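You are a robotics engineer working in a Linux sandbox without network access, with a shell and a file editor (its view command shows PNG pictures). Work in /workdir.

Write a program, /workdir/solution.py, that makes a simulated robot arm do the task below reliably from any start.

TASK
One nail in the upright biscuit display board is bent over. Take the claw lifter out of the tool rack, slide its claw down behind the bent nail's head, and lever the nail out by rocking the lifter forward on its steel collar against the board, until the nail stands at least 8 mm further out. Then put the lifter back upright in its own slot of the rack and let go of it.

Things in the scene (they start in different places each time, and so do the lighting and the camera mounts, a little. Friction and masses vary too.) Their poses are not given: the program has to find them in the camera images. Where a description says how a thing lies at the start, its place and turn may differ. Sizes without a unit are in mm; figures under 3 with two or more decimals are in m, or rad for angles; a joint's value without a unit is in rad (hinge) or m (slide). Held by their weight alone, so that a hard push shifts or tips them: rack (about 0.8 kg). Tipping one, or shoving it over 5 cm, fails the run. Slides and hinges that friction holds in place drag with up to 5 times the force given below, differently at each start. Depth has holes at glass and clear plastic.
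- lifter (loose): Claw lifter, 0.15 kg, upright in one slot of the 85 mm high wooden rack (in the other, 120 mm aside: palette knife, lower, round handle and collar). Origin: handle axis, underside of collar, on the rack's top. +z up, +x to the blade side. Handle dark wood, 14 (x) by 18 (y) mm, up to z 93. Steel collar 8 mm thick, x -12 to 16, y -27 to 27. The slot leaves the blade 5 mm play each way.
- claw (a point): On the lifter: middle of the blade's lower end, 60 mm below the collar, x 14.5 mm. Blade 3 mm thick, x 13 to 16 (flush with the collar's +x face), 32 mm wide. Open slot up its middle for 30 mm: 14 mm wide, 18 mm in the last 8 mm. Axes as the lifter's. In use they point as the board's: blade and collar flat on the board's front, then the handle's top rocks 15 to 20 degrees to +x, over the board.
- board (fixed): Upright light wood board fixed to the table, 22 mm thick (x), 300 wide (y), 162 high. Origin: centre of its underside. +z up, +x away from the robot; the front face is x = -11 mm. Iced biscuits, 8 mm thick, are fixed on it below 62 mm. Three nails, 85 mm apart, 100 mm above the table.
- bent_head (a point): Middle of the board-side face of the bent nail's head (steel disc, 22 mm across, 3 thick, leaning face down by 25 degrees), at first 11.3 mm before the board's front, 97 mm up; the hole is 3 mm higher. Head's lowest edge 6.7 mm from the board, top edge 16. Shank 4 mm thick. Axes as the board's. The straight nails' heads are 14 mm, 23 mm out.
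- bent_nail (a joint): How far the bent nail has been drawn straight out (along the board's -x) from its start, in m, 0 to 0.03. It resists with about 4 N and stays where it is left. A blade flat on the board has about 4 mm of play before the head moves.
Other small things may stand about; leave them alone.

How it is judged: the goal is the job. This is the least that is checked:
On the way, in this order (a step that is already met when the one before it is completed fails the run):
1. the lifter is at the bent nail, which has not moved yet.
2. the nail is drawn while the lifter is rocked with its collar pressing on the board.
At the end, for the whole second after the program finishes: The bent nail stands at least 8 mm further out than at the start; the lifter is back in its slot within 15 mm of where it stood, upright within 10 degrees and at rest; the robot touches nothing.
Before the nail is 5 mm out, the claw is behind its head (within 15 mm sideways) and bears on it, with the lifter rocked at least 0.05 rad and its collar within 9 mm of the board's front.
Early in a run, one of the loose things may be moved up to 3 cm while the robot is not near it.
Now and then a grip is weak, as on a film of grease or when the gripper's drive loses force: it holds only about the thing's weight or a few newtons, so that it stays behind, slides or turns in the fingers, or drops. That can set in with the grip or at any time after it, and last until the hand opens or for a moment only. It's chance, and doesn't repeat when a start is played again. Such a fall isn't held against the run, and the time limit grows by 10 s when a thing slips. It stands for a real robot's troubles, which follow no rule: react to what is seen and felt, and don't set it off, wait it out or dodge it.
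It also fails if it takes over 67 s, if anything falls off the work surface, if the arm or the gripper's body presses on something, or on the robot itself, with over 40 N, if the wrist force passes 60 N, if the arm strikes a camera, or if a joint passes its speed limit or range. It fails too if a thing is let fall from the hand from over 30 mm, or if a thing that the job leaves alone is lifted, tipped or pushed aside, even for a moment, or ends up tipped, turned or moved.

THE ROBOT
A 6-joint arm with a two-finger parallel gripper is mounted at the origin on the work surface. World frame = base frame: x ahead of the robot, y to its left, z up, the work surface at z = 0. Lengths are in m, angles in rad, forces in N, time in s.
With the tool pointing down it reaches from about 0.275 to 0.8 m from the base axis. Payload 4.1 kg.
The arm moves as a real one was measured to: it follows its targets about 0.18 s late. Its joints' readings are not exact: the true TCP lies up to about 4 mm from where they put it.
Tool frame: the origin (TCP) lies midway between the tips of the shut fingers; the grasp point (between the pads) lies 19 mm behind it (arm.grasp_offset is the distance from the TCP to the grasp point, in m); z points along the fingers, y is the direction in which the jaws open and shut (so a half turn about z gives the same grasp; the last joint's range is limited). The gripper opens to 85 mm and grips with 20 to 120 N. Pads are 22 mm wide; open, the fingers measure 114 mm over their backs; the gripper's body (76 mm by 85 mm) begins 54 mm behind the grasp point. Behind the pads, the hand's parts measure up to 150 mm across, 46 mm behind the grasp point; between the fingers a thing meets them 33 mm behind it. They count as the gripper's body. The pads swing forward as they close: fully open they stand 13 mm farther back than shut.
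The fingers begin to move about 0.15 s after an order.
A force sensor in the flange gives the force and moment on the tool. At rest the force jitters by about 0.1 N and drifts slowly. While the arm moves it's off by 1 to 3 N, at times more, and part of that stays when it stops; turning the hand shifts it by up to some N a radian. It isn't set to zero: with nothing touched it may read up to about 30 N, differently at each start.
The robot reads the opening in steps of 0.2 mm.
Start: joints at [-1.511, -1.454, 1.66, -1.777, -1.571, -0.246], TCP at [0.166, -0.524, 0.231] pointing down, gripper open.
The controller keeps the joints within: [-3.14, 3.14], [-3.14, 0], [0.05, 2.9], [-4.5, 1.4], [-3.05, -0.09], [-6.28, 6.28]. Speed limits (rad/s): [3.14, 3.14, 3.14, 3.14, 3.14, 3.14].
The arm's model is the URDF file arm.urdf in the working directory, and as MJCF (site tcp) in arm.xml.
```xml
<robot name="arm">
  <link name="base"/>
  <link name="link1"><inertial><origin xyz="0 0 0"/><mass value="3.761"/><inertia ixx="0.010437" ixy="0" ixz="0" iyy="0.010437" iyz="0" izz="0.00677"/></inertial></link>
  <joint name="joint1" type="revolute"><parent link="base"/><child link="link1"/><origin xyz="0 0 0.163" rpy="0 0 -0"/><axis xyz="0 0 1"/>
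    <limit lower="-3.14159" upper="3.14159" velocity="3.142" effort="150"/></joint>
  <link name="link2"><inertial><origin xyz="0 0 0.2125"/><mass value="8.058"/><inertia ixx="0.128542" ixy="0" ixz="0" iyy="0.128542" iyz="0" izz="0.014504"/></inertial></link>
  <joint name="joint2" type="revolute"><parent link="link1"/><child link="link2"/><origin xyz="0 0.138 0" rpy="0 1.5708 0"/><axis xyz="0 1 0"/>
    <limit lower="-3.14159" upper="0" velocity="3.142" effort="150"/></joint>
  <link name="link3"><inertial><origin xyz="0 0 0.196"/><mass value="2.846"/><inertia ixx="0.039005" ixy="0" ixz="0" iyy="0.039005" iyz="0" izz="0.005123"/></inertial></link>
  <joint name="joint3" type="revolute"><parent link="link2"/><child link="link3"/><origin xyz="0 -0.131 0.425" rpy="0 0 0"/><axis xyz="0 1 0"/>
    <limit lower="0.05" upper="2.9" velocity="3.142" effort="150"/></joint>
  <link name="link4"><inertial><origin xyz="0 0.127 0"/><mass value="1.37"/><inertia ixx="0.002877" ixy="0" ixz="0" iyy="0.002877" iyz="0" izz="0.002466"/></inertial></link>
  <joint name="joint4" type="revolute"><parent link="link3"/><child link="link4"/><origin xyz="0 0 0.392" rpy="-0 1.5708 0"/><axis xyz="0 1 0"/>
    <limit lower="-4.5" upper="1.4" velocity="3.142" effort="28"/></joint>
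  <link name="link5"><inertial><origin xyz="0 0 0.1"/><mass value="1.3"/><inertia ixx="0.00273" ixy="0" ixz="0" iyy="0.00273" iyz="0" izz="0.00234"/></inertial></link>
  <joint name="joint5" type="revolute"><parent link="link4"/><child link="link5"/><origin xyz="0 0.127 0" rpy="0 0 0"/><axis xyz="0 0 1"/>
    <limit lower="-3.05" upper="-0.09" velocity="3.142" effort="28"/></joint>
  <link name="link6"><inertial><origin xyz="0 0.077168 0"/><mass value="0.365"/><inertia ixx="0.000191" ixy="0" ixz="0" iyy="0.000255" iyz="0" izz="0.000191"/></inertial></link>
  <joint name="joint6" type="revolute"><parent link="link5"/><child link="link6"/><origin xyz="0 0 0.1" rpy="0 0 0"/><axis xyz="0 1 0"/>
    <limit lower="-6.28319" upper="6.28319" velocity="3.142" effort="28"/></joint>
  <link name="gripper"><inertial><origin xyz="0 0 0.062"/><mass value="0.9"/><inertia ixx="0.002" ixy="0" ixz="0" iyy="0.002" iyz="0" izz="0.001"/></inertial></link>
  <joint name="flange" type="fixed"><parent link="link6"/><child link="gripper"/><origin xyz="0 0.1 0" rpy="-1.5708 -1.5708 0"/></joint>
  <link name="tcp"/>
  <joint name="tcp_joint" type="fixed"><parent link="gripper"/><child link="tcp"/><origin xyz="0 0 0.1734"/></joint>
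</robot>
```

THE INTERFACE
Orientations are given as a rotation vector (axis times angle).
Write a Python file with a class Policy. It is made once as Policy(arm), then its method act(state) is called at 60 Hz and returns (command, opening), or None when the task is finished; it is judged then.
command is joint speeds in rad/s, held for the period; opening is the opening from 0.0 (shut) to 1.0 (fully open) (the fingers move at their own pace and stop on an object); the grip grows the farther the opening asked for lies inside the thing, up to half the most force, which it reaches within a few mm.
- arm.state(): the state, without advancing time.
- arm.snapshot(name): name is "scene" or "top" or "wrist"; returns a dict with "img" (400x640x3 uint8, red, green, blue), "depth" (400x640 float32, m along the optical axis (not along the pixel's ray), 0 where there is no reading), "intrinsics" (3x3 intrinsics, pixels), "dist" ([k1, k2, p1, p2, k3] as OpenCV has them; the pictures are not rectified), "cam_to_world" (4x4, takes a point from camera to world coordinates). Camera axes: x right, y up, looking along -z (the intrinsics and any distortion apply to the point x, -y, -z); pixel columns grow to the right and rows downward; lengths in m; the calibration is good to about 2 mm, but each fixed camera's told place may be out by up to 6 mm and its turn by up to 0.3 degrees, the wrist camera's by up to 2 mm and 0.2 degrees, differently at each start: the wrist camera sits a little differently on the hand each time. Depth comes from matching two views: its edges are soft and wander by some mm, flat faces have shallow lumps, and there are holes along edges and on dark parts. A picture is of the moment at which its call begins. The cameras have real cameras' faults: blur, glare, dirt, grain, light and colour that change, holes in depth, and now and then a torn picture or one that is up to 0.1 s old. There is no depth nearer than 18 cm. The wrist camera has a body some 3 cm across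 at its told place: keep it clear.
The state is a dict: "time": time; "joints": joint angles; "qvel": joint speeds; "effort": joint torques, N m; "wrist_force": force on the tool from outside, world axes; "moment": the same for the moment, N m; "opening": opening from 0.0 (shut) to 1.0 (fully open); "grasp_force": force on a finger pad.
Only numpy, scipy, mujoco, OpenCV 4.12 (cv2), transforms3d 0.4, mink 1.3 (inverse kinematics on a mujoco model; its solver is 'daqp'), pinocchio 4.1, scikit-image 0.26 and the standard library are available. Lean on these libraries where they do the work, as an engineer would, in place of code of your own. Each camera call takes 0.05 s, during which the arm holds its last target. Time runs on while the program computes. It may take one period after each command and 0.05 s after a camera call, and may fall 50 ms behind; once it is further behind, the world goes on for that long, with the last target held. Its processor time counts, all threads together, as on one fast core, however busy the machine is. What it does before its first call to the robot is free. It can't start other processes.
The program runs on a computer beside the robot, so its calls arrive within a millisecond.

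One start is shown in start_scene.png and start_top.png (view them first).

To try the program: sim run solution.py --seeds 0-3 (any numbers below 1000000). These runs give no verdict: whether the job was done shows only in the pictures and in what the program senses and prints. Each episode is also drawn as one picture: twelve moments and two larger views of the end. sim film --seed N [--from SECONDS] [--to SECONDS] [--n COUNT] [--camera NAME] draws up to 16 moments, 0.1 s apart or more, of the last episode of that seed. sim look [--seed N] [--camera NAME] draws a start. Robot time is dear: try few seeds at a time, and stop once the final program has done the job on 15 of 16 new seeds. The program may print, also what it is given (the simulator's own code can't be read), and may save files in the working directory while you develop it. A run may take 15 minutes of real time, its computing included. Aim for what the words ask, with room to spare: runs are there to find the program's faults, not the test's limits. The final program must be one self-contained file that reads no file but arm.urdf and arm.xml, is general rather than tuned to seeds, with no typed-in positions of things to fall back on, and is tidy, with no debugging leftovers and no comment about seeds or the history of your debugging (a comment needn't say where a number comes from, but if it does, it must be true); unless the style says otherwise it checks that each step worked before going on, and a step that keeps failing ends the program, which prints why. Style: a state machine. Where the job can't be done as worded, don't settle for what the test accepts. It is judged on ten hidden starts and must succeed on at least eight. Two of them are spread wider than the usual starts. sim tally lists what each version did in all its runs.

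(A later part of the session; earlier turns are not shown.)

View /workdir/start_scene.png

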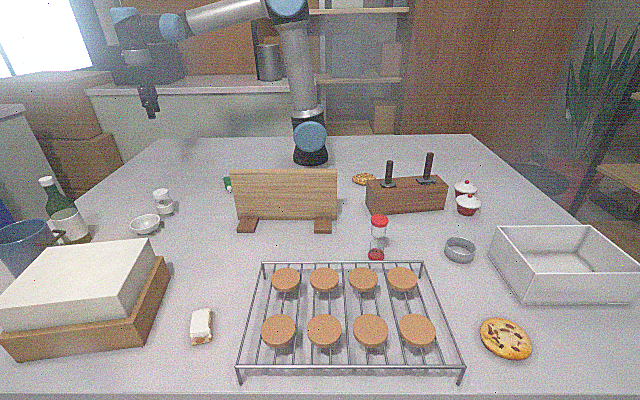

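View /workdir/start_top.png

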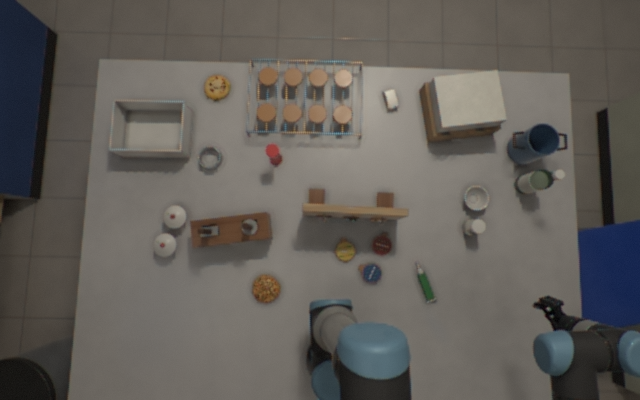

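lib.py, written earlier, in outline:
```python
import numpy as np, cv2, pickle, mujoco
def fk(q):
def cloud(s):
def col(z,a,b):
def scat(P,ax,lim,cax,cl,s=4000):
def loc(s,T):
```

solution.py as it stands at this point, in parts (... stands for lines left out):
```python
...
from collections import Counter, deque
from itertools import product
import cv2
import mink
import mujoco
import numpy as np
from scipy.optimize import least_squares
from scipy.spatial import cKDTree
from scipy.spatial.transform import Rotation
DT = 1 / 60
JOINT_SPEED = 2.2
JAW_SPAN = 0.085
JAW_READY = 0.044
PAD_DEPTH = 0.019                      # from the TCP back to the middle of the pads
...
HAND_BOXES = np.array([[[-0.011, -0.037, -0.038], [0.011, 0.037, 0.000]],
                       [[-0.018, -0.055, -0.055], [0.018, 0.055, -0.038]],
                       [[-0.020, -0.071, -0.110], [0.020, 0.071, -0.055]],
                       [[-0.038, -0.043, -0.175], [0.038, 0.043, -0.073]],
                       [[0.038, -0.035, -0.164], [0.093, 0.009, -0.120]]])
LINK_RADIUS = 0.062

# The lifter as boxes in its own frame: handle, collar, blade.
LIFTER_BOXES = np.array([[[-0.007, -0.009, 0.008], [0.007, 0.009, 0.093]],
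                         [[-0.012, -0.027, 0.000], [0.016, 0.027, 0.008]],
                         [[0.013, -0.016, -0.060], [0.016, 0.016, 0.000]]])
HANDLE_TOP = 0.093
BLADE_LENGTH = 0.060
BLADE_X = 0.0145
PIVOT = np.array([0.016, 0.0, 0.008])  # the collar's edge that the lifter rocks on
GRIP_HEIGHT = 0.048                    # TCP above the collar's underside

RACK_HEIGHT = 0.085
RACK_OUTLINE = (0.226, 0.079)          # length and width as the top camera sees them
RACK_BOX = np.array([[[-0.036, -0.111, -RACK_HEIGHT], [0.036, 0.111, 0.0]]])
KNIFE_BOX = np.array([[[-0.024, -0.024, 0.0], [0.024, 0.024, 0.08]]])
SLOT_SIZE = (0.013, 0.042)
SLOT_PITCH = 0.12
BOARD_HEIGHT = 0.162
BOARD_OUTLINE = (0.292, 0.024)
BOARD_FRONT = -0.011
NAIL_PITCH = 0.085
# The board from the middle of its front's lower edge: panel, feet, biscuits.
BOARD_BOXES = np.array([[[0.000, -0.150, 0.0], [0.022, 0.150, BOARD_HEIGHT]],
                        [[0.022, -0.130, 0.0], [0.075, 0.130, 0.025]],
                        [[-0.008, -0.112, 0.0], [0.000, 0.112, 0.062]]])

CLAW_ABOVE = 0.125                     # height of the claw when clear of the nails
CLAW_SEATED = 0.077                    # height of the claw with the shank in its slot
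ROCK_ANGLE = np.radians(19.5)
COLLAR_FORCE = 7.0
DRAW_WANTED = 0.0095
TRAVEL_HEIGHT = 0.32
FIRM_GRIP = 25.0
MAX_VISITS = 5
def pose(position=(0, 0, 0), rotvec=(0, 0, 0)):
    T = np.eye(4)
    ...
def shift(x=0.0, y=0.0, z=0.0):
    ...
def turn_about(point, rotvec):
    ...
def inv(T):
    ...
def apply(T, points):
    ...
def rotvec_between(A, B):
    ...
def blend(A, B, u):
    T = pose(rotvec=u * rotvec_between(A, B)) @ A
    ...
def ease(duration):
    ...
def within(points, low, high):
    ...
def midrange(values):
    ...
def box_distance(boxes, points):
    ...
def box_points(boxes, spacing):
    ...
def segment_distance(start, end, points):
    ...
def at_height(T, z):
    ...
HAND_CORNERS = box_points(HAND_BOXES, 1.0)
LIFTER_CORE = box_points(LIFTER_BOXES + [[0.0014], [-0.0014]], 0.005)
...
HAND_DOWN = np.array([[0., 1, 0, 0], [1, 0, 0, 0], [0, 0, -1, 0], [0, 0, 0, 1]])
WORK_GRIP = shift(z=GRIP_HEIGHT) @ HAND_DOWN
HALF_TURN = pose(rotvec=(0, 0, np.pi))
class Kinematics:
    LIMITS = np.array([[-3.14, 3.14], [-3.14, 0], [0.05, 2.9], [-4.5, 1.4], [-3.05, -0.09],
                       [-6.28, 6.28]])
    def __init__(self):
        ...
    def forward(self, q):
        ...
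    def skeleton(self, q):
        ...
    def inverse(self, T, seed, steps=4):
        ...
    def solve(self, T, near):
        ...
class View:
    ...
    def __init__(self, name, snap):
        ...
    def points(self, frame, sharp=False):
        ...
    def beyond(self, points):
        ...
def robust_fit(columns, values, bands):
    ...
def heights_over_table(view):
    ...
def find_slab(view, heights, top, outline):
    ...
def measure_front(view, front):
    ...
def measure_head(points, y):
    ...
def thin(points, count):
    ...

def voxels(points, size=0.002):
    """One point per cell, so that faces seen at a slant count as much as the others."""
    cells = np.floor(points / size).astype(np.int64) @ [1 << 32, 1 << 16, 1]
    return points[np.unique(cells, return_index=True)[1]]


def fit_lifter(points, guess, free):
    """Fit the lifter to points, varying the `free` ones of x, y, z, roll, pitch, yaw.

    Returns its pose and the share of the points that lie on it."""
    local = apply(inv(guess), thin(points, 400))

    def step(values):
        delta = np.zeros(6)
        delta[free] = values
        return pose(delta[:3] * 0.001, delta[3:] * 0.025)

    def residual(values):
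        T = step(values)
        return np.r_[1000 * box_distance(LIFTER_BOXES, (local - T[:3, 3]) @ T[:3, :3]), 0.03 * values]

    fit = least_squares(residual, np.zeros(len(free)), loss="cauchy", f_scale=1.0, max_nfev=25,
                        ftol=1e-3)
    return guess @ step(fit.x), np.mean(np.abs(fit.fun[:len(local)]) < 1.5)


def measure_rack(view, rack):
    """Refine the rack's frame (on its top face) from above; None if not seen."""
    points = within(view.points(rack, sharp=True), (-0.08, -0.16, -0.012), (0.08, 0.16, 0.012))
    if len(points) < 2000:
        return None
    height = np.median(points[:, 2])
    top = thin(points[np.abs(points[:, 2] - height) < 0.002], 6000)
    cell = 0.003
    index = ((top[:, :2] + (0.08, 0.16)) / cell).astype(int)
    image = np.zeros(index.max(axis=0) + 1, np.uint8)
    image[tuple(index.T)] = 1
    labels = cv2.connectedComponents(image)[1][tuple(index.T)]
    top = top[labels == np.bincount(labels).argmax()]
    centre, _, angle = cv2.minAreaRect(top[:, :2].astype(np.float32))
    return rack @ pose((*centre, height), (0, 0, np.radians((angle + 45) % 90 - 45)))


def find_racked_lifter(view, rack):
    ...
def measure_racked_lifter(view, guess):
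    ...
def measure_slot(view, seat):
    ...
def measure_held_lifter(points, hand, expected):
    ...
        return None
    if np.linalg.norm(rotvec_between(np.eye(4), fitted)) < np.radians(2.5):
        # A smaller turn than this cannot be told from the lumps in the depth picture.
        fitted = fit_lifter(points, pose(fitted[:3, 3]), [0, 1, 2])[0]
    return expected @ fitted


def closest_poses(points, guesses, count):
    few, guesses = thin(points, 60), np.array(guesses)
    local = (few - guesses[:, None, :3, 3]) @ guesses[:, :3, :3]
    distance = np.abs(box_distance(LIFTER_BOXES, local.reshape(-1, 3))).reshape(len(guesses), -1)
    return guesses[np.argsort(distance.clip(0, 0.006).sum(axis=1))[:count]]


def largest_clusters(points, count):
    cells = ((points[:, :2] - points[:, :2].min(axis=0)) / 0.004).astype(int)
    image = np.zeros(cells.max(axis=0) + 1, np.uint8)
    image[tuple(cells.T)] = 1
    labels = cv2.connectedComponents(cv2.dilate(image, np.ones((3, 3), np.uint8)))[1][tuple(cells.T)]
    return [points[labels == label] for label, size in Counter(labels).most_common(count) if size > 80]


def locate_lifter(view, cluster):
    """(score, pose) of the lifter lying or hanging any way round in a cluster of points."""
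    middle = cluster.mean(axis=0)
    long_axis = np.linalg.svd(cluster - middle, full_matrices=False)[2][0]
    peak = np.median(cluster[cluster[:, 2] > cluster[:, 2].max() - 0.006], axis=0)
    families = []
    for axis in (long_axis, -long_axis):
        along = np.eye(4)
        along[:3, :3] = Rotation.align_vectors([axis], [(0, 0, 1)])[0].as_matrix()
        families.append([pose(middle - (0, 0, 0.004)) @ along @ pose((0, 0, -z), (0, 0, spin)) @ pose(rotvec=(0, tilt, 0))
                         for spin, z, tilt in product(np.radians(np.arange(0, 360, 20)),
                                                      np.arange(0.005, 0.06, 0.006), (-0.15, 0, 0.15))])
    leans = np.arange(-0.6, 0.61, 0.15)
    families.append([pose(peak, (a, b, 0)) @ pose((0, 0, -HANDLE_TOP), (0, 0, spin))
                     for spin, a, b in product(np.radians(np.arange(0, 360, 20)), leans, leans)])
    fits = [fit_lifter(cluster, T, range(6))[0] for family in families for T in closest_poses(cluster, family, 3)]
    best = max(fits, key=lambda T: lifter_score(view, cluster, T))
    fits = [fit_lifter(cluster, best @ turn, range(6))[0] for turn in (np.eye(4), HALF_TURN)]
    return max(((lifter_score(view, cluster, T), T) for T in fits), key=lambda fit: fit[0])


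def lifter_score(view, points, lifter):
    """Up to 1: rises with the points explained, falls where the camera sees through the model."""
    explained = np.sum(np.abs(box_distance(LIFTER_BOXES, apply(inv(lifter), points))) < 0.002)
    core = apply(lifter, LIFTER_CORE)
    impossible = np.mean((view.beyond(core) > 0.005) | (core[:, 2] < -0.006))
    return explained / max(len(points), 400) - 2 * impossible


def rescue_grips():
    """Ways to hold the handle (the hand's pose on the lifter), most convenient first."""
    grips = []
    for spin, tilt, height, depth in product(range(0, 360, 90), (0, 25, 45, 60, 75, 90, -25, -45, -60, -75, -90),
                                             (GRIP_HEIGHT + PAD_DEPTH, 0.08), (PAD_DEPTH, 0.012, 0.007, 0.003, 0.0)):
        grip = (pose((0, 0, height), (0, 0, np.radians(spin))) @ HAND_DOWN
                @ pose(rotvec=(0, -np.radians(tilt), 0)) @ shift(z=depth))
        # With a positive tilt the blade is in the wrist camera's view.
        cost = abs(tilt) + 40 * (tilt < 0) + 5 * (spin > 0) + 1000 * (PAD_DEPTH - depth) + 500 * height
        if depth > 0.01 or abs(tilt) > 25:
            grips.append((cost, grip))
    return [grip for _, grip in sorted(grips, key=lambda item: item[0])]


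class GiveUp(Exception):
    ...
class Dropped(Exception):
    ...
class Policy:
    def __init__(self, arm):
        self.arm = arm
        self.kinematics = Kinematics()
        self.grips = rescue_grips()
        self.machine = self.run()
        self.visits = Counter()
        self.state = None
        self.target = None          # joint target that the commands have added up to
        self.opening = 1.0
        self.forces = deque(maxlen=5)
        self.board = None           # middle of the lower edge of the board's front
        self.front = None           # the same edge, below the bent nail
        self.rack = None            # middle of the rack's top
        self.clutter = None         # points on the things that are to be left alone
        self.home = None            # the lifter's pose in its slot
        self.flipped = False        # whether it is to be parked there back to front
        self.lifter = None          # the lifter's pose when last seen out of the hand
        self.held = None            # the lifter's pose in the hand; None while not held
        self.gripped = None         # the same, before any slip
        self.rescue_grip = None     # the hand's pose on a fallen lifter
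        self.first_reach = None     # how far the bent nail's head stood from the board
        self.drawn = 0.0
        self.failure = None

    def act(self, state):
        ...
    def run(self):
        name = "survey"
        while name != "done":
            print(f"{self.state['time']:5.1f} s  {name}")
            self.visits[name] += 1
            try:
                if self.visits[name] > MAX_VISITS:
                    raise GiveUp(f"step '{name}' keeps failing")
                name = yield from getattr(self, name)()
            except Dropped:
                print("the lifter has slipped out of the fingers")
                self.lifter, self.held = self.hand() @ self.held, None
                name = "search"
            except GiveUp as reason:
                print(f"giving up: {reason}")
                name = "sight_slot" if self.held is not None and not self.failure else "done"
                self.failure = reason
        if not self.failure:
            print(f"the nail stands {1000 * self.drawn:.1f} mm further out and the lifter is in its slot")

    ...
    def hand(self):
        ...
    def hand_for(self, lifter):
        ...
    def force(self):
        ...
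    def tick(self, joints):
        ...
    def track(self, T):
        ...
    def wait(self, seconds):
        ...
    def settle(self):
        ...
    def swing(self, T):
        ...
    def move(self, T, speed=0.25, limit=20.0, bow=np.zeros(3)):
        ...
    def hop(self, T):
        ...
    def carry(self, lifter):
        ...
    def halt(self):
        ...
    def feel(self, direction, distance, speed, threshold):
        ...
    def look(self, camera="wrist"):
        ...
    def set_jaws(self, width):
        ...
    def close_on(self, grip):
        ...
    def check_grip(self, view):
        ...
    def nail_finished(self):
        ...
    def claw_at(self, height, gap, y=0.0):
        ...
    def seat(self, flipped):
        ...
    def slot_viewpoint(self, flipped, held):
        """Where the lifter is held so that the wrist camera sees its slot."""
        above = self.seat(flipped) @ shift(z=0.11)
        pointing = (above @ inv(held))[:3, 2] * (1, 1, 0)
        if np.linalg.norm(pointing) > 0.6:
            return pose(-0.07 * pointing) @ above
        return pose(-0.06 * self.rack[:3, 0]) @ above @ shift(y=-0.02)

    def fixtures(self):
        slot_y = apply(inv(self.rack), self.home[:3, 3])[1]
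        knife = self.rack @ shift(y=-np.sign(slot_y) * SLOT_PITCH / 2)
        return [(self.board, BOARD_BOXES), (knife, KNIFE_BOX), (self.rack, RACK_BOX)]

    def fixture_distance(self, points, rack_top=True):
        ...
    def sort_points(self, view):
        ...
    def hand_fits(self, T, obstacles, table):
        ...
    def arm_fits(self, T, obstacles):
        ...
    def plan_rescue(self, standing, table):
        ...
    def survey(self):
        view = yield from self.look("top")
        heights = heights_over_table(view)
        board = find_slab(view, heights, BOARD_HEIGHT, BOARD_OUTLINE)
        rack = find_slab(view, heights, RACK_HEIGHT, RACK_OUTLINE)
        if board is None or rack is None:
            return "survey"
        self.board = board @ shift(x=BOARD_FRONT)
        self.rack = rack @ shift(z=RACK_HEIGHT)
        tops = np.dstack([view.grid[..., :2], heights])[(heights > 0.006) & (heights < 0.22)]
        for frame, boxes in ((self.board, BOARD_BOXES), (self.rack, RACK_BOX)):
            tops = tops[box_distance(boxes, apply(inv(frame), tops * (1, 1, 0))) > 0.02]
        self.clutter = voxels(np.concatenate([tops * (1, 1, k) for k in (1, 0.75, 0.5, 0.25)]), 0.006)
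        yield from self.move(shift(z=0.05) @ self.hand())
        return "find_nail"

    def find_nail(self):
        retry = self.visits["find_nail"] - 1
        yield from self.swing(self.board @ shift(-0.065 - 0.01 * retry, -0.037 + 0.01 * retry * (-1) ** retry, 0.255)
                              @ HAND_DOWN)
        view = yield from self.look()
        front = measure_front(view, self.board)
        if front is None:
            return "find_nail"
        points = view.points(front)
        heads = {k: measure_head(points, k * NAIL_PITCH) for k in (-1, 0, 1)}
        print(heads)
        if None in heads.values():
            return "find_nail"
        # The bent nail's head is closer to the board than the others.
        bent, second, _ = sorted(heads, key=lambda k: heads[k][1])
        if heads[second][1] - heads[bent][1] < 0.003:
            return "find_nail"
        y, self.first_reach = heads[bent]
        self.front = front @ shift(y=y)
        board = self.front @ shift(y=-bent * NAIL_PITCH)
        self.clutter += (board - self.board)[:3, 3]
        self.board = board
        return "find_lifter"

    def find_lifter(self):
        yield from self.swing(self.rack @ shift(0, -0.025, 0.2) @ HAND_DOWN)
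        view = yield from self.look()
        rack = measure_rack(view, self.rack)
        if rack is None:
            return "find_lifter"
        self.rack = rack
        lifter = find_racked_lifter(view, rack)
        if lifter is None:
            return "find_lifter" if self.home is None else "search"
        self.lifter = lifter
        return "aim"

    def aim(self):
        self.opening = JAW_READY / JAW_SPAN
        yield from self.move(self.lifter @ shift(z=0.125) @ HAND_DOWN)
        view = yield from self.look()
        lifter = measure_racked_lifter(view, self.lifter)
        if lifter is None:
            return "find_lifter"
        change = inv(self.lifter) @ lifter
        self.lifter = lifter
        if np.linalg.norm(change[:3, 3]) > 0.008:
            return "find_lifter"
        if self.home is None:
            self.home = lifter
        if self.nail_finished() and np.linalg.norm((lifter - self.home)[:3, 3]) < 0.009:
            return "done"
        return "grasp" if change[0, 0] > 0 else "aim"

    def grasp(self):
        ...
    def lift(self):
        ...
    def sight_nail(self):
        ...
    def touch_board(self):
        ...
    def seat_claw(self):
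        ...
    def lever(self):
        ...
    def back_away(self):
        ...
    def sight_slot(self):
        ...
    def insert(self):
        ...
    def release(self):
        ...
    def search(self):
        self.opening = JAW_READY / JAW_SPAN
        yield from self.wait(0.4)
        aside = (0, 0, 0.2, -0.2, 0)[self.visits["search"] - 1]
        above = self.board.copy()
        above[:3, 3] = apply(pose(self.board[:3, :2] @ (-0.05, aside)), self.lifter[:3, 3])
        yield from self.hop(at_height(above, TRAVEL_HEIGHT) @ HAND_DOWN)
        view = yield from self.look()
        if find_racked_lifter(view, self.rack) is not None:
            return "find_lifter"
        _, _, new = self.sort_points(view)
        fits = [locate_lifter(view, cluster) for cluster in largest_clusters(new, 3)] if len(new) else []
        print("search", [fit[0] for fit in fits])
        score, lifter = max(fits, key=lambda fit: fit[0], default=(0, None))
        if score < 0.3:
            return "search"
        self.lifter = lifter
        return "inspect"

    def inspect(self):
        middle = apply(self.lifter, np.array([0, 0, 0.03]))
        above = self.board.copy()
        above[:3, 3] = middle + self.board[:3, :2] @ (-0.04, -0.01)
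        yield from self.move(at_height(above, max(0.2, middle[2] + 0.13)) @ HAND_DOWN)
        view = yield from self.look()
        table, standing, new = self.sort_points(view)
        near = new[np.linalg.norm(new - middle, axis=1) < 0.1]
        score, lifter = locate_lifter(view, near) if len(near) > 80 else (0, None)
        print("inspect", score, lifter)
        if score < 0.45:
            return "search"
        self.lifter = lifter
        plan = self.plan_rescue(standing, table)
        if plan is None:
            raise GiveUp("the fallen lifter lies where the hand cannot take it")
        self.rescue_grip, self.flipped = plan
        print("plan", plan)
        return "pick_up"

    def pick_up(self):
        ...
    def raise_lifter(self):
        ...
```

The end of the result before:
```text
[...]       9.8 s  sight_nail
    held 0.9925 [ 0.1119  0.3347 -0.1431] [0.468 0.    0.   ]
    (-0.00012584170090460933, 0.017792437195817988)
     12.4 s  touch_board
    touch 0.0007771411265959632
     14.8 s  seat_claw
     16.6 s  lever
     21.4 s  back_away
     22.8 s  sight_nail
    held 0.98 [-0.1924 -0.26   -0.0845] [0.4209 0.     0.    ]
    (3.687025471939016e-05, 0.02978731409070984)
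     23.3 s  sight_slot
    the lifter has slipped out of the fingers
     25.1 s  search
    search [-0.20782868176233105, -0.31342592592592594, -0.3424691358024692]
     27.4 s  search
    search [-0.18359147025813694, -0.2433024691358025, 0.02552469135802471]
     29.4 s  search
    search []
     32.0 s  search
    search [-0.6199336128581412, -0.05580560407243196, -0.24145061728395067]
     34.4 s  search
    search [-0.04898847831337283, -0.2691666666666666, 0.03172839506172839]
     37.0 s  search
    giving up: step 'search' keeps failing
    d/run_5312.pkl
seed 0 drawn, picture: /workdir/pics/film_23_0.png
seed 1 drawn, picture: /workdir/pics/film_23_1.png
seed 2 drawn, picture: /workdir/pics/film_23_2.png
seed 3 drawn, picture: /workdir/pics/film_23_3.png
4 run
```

```bash
cd /workdir; python3 -c "
from lib import *
rows=[]
for f,ts in ((1553,(13,15)),(448,(14,16,18)),(5312,(27,29))):
  log,pics=pickle.load(open(f'd/run_{f}.pkl','rb'))
  for t in ts:
    p=[p for p in pics if p['st']['time']>t-.5][0]; print(f,p['st']['time'])
    rows.append(np.hstack([p['img'][...,::-1],col(cloud(p)[...,2],-.005,.06)]))
cv2.imwrite('m.png',cv2.resize(np.vstack(rows),None,fx=.75,fy=.75))
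cv2.imwrite('m2.png',np.vstack([cv2.imread(f'pics/film_23_{i}.png')[675:] for i in (1,2,3)]))"
```

View /workdir/m.png

View /workdir/m2.png

```text
1553 13.6333
1553 16.9083
448 14.8
448 16.975
448 19.0333
5312 27.35
5312 29.4083
```

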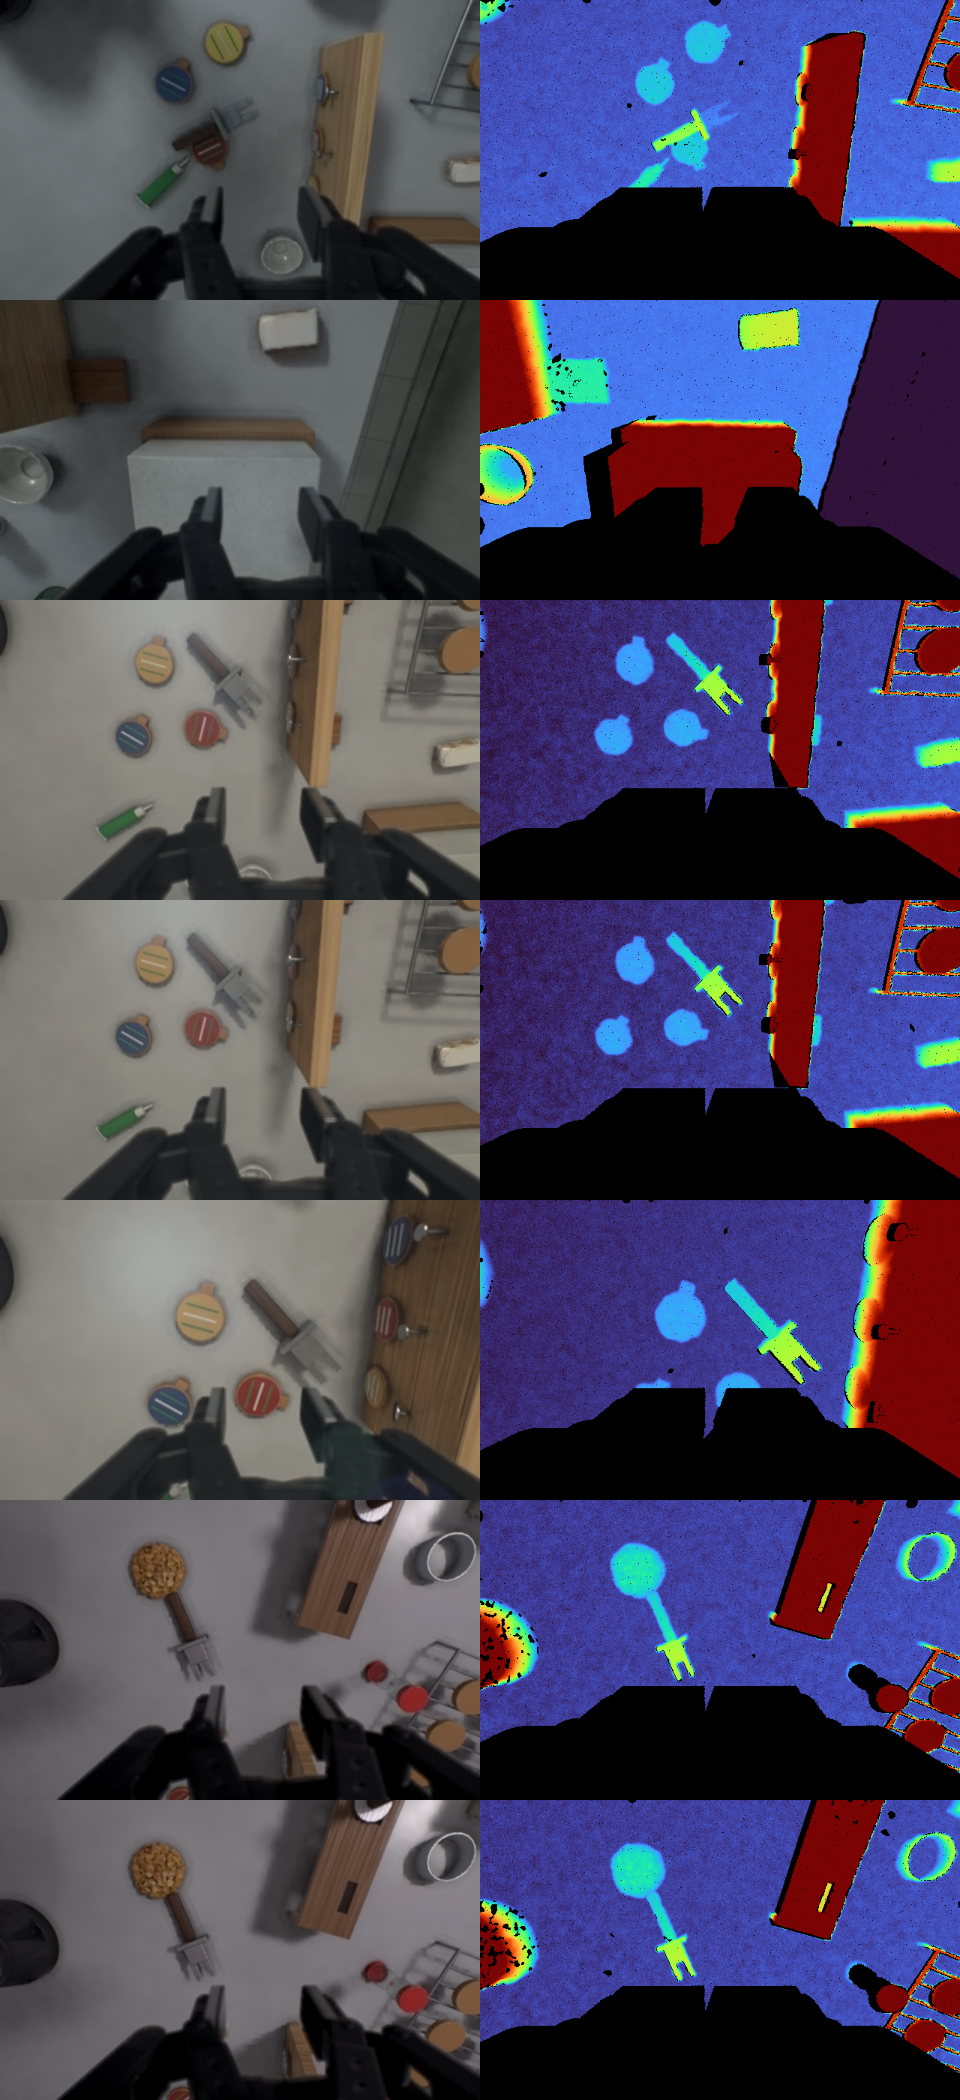

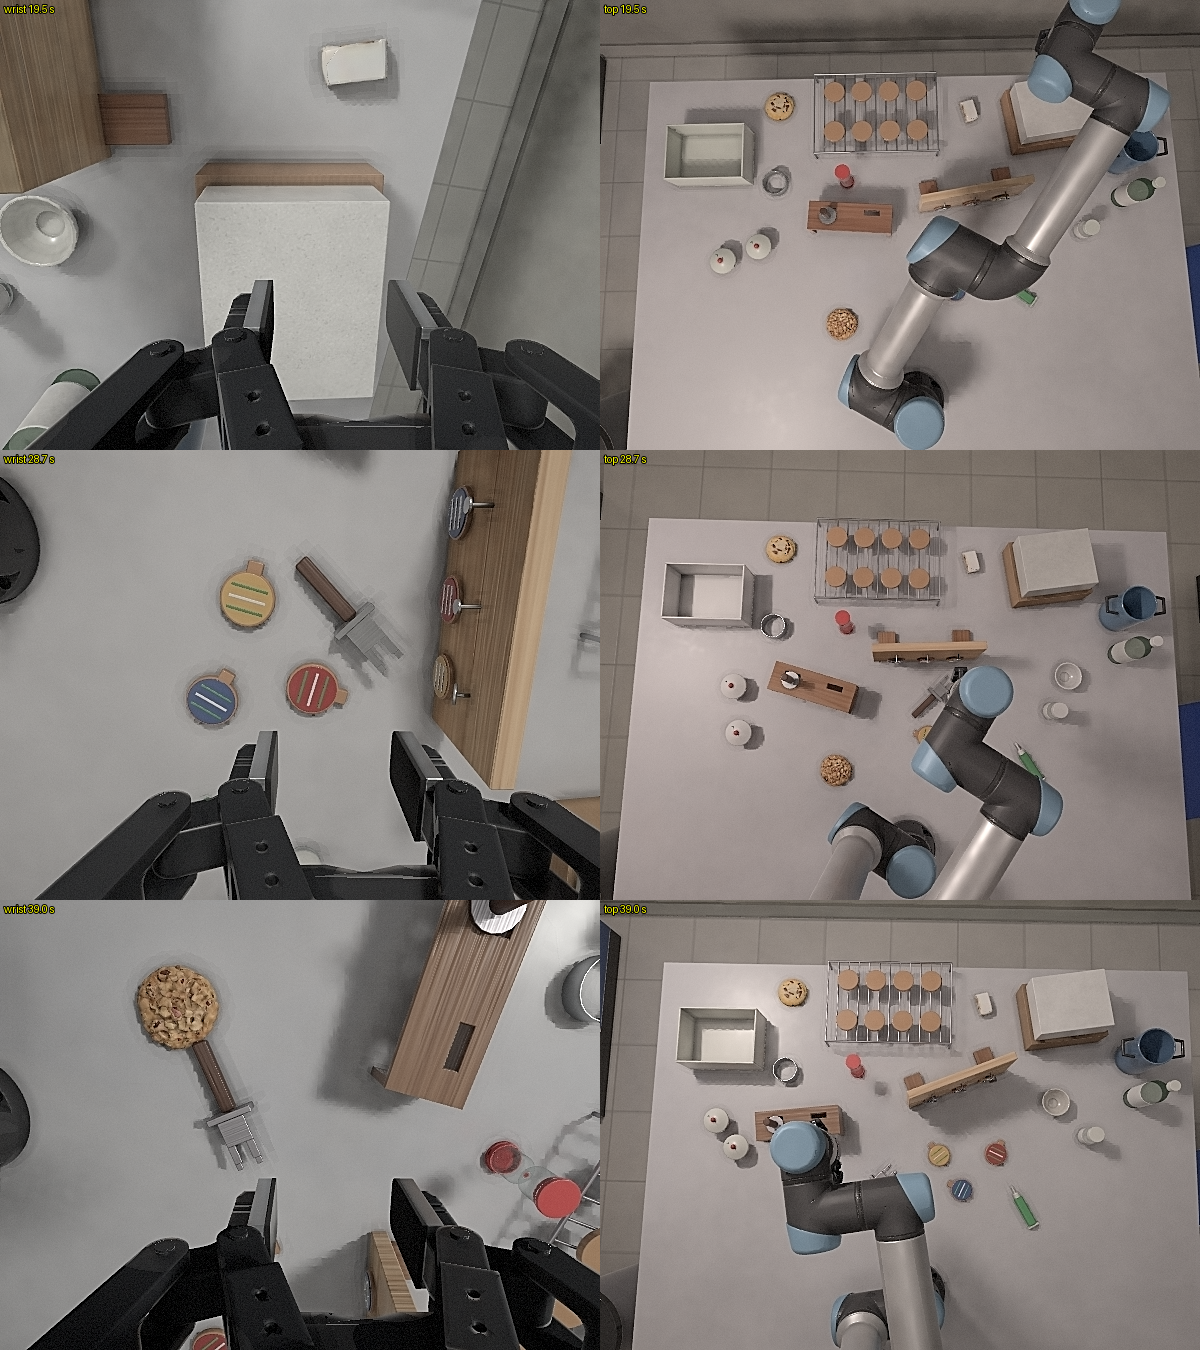

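```bash
cd /workdir; cat > rp.py <<'E'
from lib import *
import solution as S, time, io, contextlib
def replay(f,until):
    log,pics=pickle.load(open(f'd/run_{f}.pkl','rb')); it=iter(pics); S.View.rays.clear()
    class A:
        def snapshot(s,n): return next(it)
    P=S.Policy(A())
    with contextlib.redirect_stdout(io.StringIO()):
      for st,q in log:
        P.act(st)
        if P.visits[until]: break
    return P,pics
E
cat > t3.py <<'E'
from rp import *
rows=[]
for f,ts in ((1553,(13,)),(448,(14,16,18)),(5312,(27,29))):
  P,pics=replay(f,'lift')
  for t in ts:
    p=[p for p in pics if p['st']['time']>t-.5][0]; v=S.View('wrist',p); tb,st,new=P.sort_points(v)
    c=fk(p['st']['joints'])[:3,3]
    im=scat(new-c*[1,1,0],(0,1),(-.25,.25,-.2,.2),2,(0,.05),1200)
    for cl in S.largest_clusters(new,4):
        t0=time.time(); sc,T=S.locate_lifter(v,cl); print(f,t,len(cl),cl.mean(0)-c,round(sc,2),T[:3,2],T[:3,0],round(time.time()-t0,2))
        m=S.apply(T,S.box_points(S.LIFTER_BOXES,1))-c
        for x in m: cv2.circle(im,(int((x[0]+.25)*1200),int((.2-x[1])*1200)),2,(0,0,0),-1)
    rows.append(im)
cv2.imwrite('m.png',np.vstack([np.hstack(rows[:3]),np.hstack(rows[3:])]))
E
python3 t3.py
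```

View /workdir/m.png

```text
1553 13 761 [-0.0622 -0.0398 -0.2987] 0.1 [-0.8064 -0.5913  0.0015] [-0.5785  0.7883 -0.2095] 0.22
1553 13 411 [ 0.2711  0.1453 -0.267 ] -0.17 [ 0.0636 -0.9903  0.1235] [0.2807 0.1365 0.95  ] 0.29
1553 13 207 [ 0.4232 -0.125  -0.2742] 0.39 [ 0.4143  0.0586 -0.9083] [ 0.1548 -0.9879  0.0069] 0.15
448 14 1145 [-0.0417  0.0633 -0.2982] -0.03 [-0.7233  0.6886  0.0513] [ 0.0442 -0.0279  0.9986] 0.32
448 14 326 [ 0.2365  0.1184 -0.2688] -0.33 [ 0.0114 -0.9999 -0.0018] [ 0.0861 -0.0008  0.9963] 0.2
448 14 122 [ 0.3985 -0.1079 -0.3171] -0.53 [-0.8964  0.4433  0.0008] [-0.0002 -0.0023  1.    ] 0.19
448 14 117 [ 0.1542 -0.0164 -0.3069] -0.27 [ 0.1584  0.9866 -0.0393] [-0.1302 -0.0186 -0.9913] 0.15
448 16 1153 [-0.0415  0.0631 -0.2979] 0.76 [-0.7171  0.6931 -0.0728] [-0.0773  0.0247  0.9967] 0.28
448 16 329 [ 0.2369  0.1223 -0.2691] -0.36 [ 0.0052 -1.      0.0033] [0.9419 0.006  0.3358] 0.2
448 16 127 [ 0.1544 -0.0183 -0.3066] -0.3 [ 0.2154 -0.9753 -0.0485] [-0.2831 -0.0148 -0.959 ] 0.15
448 16 88 [-0.1807  0.0662 -0.3124] -0.72 [-0.3992  0.9135 -0.078 ] [ 0.5207  0.1559 -0.8394] 0.14
448 18 1495 [ 0.0495  0.0015 -0.1783] 0.07 [-0.7203  0.6912  0.0581] [ 0.0358 -0.0465  0.9983] 0.24
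448 18 113 [ 0.1363  0.1104 -0.0994] 0.12 [-0.9863  0.1497  0.0696] [ 0.0267  0.5602 -0.8279] 0.17
448 18 102 [-0.0885  0.0022 -0.1917] -0.89 [-0.1624  0.9859  0.0409] [ 0.4236  0.107  -0.8995] 0.15
448 18 88 [ 0.1399  0.0255 -0.0995] 0.06 [-0.9851 -0.0972  0.142 ] [0.041  0.669  0.7422] 0.17
5312 27 844 [-0.0719 -0.0785 -0.296 ] -0.21 [-0.6851  0.7249  0.0722] [ 0.0306 -0.0705  0.997 ] 0.24
5312 27 196 [ 0.3366  0.0462 -0.2692] -0.31 [-0.0013  1.      0.0058] [-0.1659  0.0055 -0.9861] 0.15
5312 27 86 [ 0.2452  0.0046 -0.2145] -0.34 [-0.0984  0.0971  0.9904] [-0.8101  0.5702 -0.1364] 0.18
5312 29 825 [-0.0724 -0.0777 -0.296 ] -0.18 [ 0.623  -0.7314  0.2774] [-0.0765  0.2959  0.9521] 0.27
5312 29 190 [ 0.3363  0.0483 -0.2688] -0.24 [-0.017   0.9999  0.0021] [ 0.0006  0.0021 -1.    ] 0.18
5312 29 96 [ 0.062   0.099  -0.2411] 0.03 [ 0.1137 -0.9843  0.135 ] [-0.0644  0.1283  0.9896] 0.19
5312 29 88 [ 0.2456  0.0052 -0.2164] -0.34 [-0.0689  0.1902  0.9793] [ 0.8738 -0.4622  0.1512] 0.18
```

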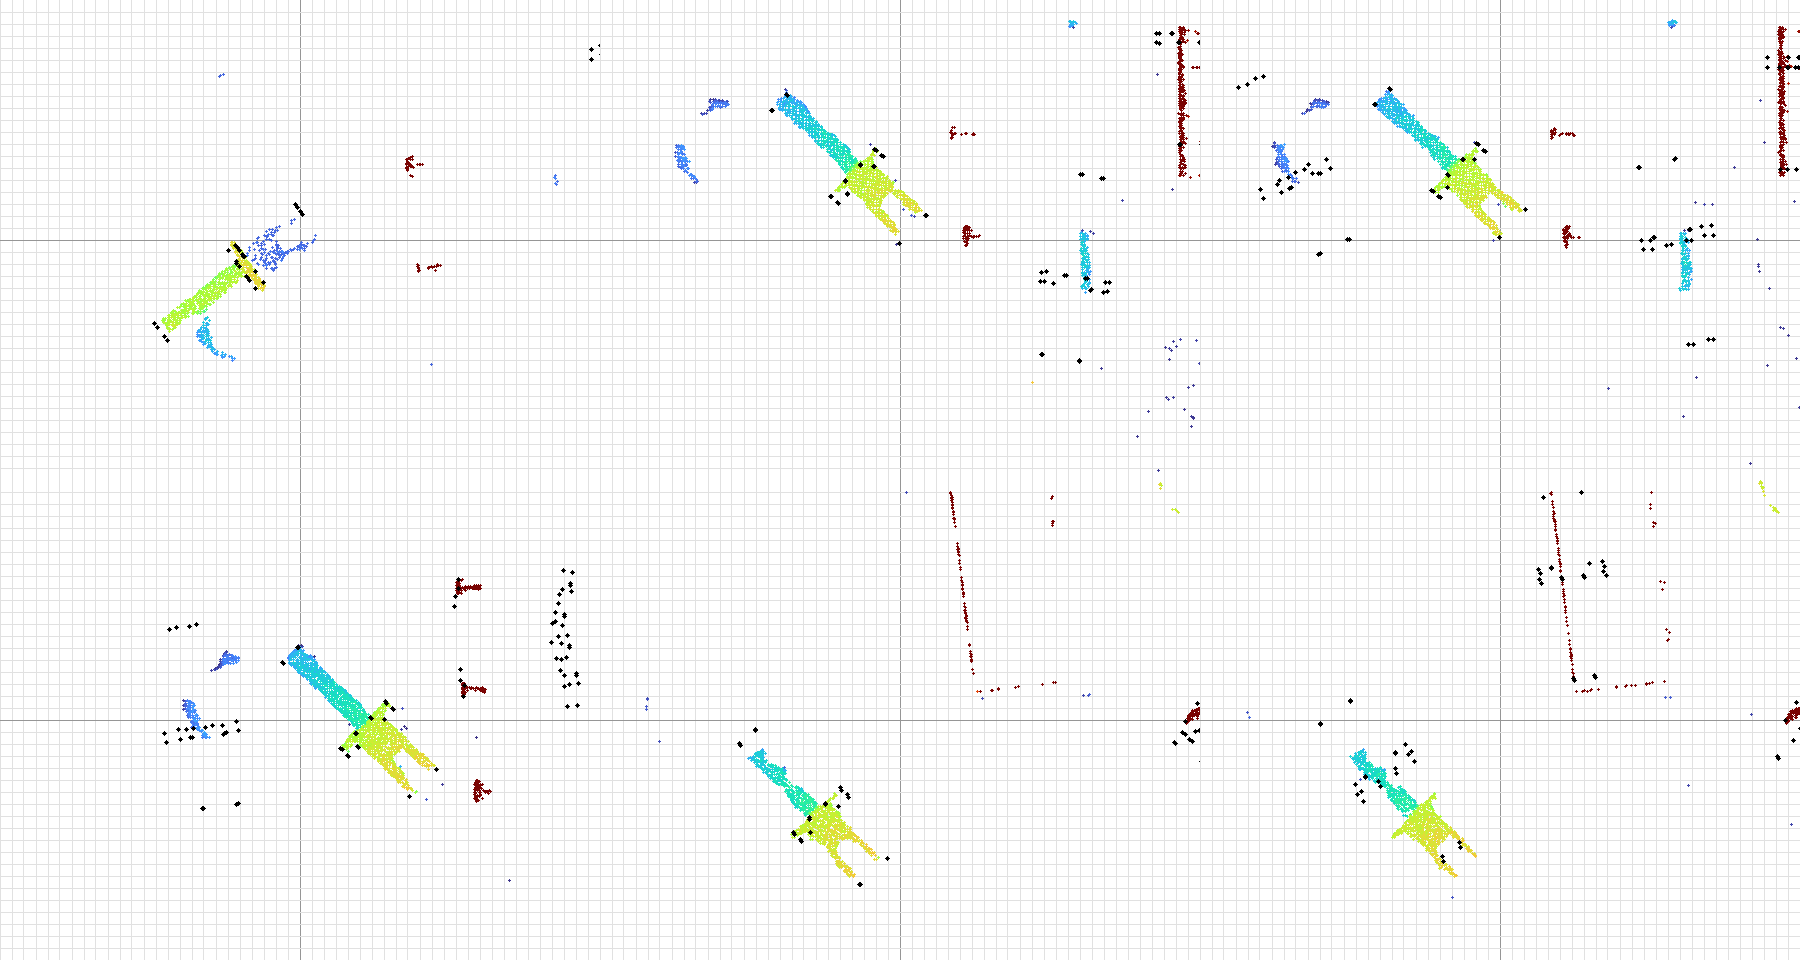

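```bash
cd /workdir; cat > ed.py <<'E'
s=open('solution.py').read()
def rep(a,b):
    global s
    assert s.count(a)==1,(s.count(a),a); s=s.replace(a,b)
def between(a,b,new):
    global s
    i=s.index(a); j=s.index(b,i) if b else len(s); s=s[:i]+new+s[j:]
def save(): open('solution.py','w').write(s)
E
python3 - <<'E'
from ed import *
rep("handle, collar, blade.","handle, collar, blade, the blade's two prongs.")
rep("[[0.013, -0.016, -0.060], [0.016, 0.016, 0.000]]])","""[[0.013, -0.016, -0.030], [0.016, 0.016, 0.000]],
                         [[0.013, -0.016, -0.060], [0.016, -0.007, -0.030]],
                         [[0.013, 0.007, -0.060], [0.016, 0.016, -0.030]]])""")
between("def fit_lifter","def measure_rack(",'''def lifter_misfit(points, towards_camera=None):
    """Distance of points in the lifter's frame from its surface.

    Given the direction to the camera, it grows for points that the lifter would hide."""
    distance = box_distance(LIFTER_BOXES, points)
    if towards_camera is None:
        return distance
    hidden = np.minimum(box_distance(LIFTER_BOXES, points + 0.002 * towards_camera),
                        box_distance(LIFTER_BOXES, points + 0.006 * towards_camera))
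    return np.abs(distance) + 2 * np.maximum(-hidden, 0)


def fit_lifter(points, guess, free, towards_camera=None):
    """Fit the lifter to points, varying the `free` ones of x, y, z, roll, pitch, yaw.

    Returns its pose and the share of the points that lie on it."""
    local = apply(inv(guess), thin(points, 300))

    def step(values):
        delta = np.zeros(6)
        delta[free] = values
        return pose(delta[:3] * 0.001, delta[3:] * 0.025)

    def residual(values):
        T = step(values)
        direction = None if towards_camera is None else towards_camera @ (guess @ T)[:3, :3]
        return np.r_[1000 * lifter_misfit((local - T[:3, 3]) @ T[:3, :3], direction), 0.03 * values]

    fit = least_squares(residual, np.zeros(len(free)), loss="cauchy", f_scale=1.5, max_nfev=20, ftol=2e-3)
    return guess @ step(fit.x), np.mean(np.abs(fit.fun[:len(local)]) < 1.5)


''')
between("def closest_poses","def largest_clusters",'''def closest_poses(points, guesses, count, towards_camera=None):
    few, guesses = thin(points, 40), np.array(guesses)
    local = ((few - guesses[:, None, :3, 3]) @ guesses[:, :3, :3]).reshape(-1, 3)
    direction = None if towards_camera is None else np.repeat(towards_camera @ guesses[:, :3, :3], len(few), axis=0)
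    misfit = np.abs(lifter_misfit(local, direction)).reshape(len(guesses), -1)
    return guesses[np.argsort(misfit.clip(0, 0.006).sum(axis=1))[:count]]


''')
between("def locate_lifter","def rescue_grips",'''def poses_through(rotations, local, world):
    """Poses with the given rotations that each take a local point to a point in the world."""
    poses = np.tile(np.eye(4), (len(rotations), 1, 1))
    poses[:, :3, :3] = rotations.as_matrix()
    poses[:, :3, 3] = world - rotations.apply(local)
    return poses


def locate_lifter(view, cluster):
    """(score, pose) of the lifter lying or hanging any way round in a cluster of points."""
    middle = cluster.mean(axis=0)
    towards = (view.camera[:3, 3] - middle) / np.linalg.norm(view.camera[:3, 3] - middle)
    long_axis = np.linalg.svd(cluster - middle, full_matrices=False)[2][0]
    spins = np.radians(np.arange(0, 360, 22.5))
    families = []
    for axis in (long_axis, -long_axis):
        grid = np.array(list(product(spins, (-0.2, 0, 0.2), (0, 0.007), np.arange(0.01, 0.06, 0.008), (0.002, 0.007))))
        rotations = Rotation.align_vectors([axis], [(0, 0, 1)])[0] * Rotation.from_euler("ZY", grid[:, :2])
        families.append(poses_through(rotations, np.c_[grid[:, 2], np.zeros(len(grid)), grid[:, 3]],
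                                      middle - np.outer(grid[:, 4], towards)))
    peak = np.median(cluster[cluster[:, 2] > cluster[:, 2].max() - 0.006], axis=0)
    leans = np.arange(-0.6, 0.61, 0.15)
    families.append(poses_through(Rotation.from_euler("XYZ", list(product(leans, leans, spins))),
                                  (0, 0, HANDLE_TOP), peak))

    def best_of(guesses):
        fits = [fit_lifter(cluster, T, range(6), towards)[0] for T in guesses]
        return max(((lifter_score(view, cluster, T), T) for T in fits), key=lambda fit: fit[0])

    _, best = best_of([T for family in families for T in closest_poses(cluster, family, 2, towards)])
    return best_of([best, best @ HALF_TURN, best @ shift(z=0.006), best @ shift(z=-0.006), pose(-0.003 * towards) @ best])


def lifter_score(view, points, lifter):
    """Up to 1: rises with the points explained, falls where the camera sees through the model."""
    explained = np.sum(np.abs(lifter_misfit(apply(inv(lifter), points))) < 0.002)
    core = apply(lifter, LIFTER_CORE)
    impossible = np.mean((view.beyond(core) > 0.005) | (core[:, 2] < -0.006))
    return explained / max(len(points), 600) - 2 * impossible


''')
rep('''        fits = [locate_lifter(view, cluster) for cluster in largest_clusters(new, 3)] if len(new) else []''','''        new = new[np.linalg.norm((new - above[:3, 3])[:, :2], axis=1) < 0.25]
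        fits = [locate_lifter(view, cluster) for cluster in largest_clusters(new, 2)]''')
rep('''def largest_clusters(points, count):
''','''def largest_clusters(points, count):
    if len(points) == 0:
        return []
''')
rep("if size > 80]","if size > 150]")
rep("[[0.022, -0.130, 0.0], [0.075, 0.130, 0.025]]","[[0.022, -0.130, 0.0], [0.085, 0.130, 0.025]]")
save()
E
python3 t3.py
```

View /workdir/m.png

```text
1553 13 761 [-0.0622 -0.0398 -0.2987] 0.68 [-0.787  -0.6169 -0.0012] [ 0.0152 -0.0176 -0.9997] 0.46
1553 13 411 [ 0.2711  0.1453 -0.267 ] -0.32 [-0.1093 -0.9886 -0.104 ] [-0.718   0.1508 -0.6795] 0.49
1553 13 207 [ 0.4232 -0.125  -0.2742] 0.2 [ 0.4061  0.0661 -0.9114] [ 0.1627 -0.9867  0.0009] 0.39
448 14 1145 [-0.0417  0.0633 -0.2982] 0.87 [-0.7277  0.6825 -0.0683] [-0.0434  0.0536  0.9976] 0.49
448 14 326 [ 0.2365  0.1184 -0.2688] -0.53 [0.1659 0.9821 0.0892] [ 0.8456 -0.1882  0.4995] 0.42
448 16 1153 [-0.0415  0.0631 -0.2979] 0.9 [-0.7016  0.7095 -0.0666] [-0.0432  0.0509  0.9978] 0.47
448 16 329 [ 0.2369  0.1223 -0.2691] -0.61 [-0.0378 -0.9839 -0.1746] [-0.2037  0.1787 -0.9626] 0.55
448 18 1495 [ 0.0495  0.0015 -0.1783] 0.89 [-0.711   0.7001 -0.0657] [-0.0482  0.0448  0.9978] 0.45
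5312 27 844 [-0.0719 -0.0785 -0.296 ] 0.83 [-0.6821  0.7279 -0.0702] [-0.0609  0.039   0.9974] 0.5
5312 27 196 [ 0.3366  0.0462 -0.2692] -0.31 [0.0026 0.9999 0.012 ] [-0.2012  0.0123 -0.9795] 0.33
5312 29 825 [-0.0724 -0.0777 -0.296 ] 0.79 [-0.6881  0.7222 -0.0694] [-0.0512  0.0471  0.9976] 0.46
5312 29 190 [ 0.3363  0.0483 -0.2688] -0.39 [-0.0125  0.9999 -0.0007] [-0.9973 -0.0125 -0.0724] 0.35
```

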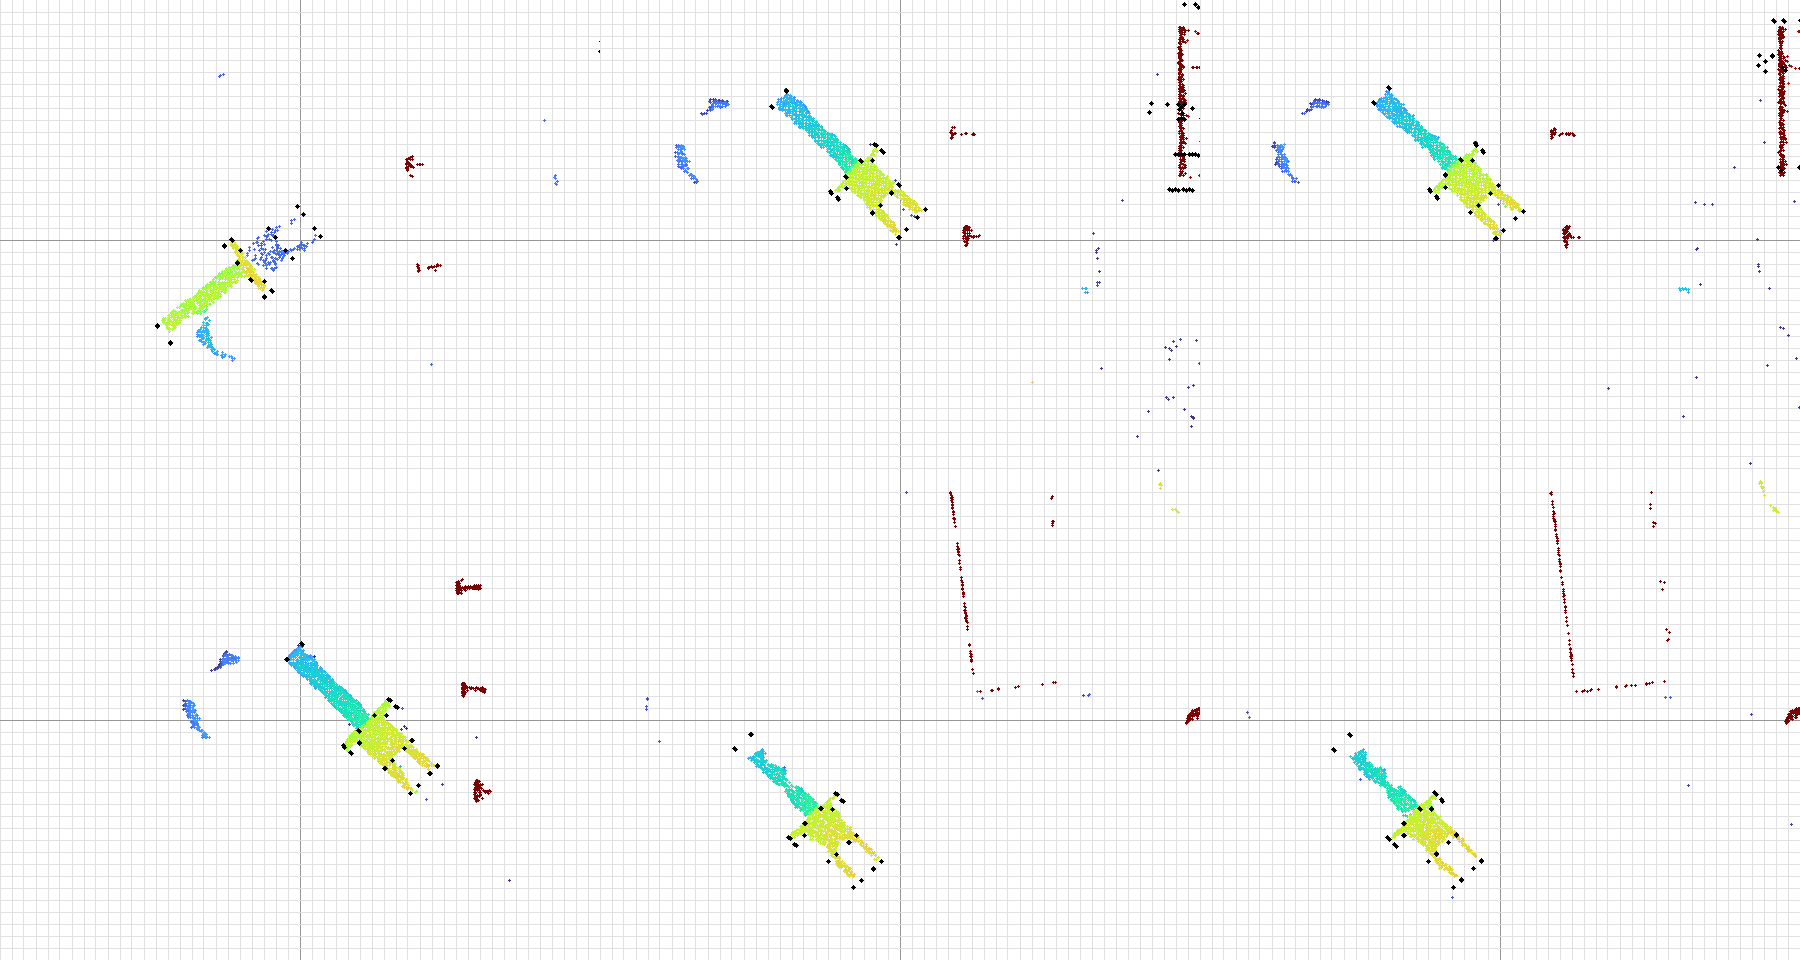

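```bash
cd /workdir; python3 - <<'E'
from ed import *
rep('''                self.lifter, self.held = self.hand() @ self.held, None
''','''                self.sweep = self.places_to_search((self.hand() @ self.held)[:3, 3])
                self.held = None
''')
between("        aside = (0, 0, 0.2","        view = yield from self.look()\n        if find_racked",'''        if not self.sweep:
            raise GiveUp("the lifter cannot be found")
        spot = self.sweep.pop(0)
        yield from self.hop(self.looking_down((*spot[:2], TRAVEL_HEIGHT)))
''')
rep("(new - above[:3, 3])[:, :2]","(new - spot)[:, :2]")
rep('''        self.lifter = lifter
        return "inspect"''','''        self.lifter = lifter
        self.sweep.insert(0, spot)
        return "inspect"''')
between("        above = self.board.copy()\n        above[:3, 3] = middle","        view = yield",'''        spot = middle + self.board[:3, :2] @ (-0.04, -0.01)
        yield from self.move(self.looking_down((*spot[:2], max(0.2, middle[2] + 0.13))))
''')
rep('''    def fixtures(self):''','''    def looking_down(self, position):
        return pose(position - self.board[:3, 3]) @ self.board @ HAND_DOWN

    def places_to_search(self, last_seen):
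        return [last_seen + self.board[:3, :2] @ (-0.05, aside) for aside in (0, -0.17, 0.17, 0)]

    def fixtures(self):''')
rep('''            return "find_lifter" if self.home is None else "search"
''','''            self.sweep = self.places_to_search(rack[:3, 3])
            return "find_lifter" if self.home is None else "search"
''')
rep("        self.rescue_grip = None ","        self.sweep = []             # where a fallen lifter is still to be looked for\n        self.rescue_grip = None ")
rep("if score < 0.3:","if score < 0.35:")
save()
E
cat > t4.py <<'E'
from rp import *
for f,ts in ((1553,(13,)),(448,(18,)),(5312,(27,))):
  P,pics=replay(f,'lift')
  for t in ts:
    p=[p for p in pics if p['st']['time']>t-.5][0]; v=S.View('wrist',p); tb,st,new=P.sort_points(v)
    sc,P.lifter=S.locate_lifter(v,S.largest_clusters(new,1)[0]); t0=time.time(); r=P.plan_rescue(st,tb); print(f,time.time()-t0,r)
    if r:
      g,fl=r; print(P.lifter@g); print(P.kinematics.solve(P.lifter@g,P.target),P.kinematics.solve(P.seat(fl)@g,P.target))
E
python3 t4.py
```

```text
1553 0.7664940357208252 None
448 0.5856804847717285 None
5312 0.08403825759887695 None
```

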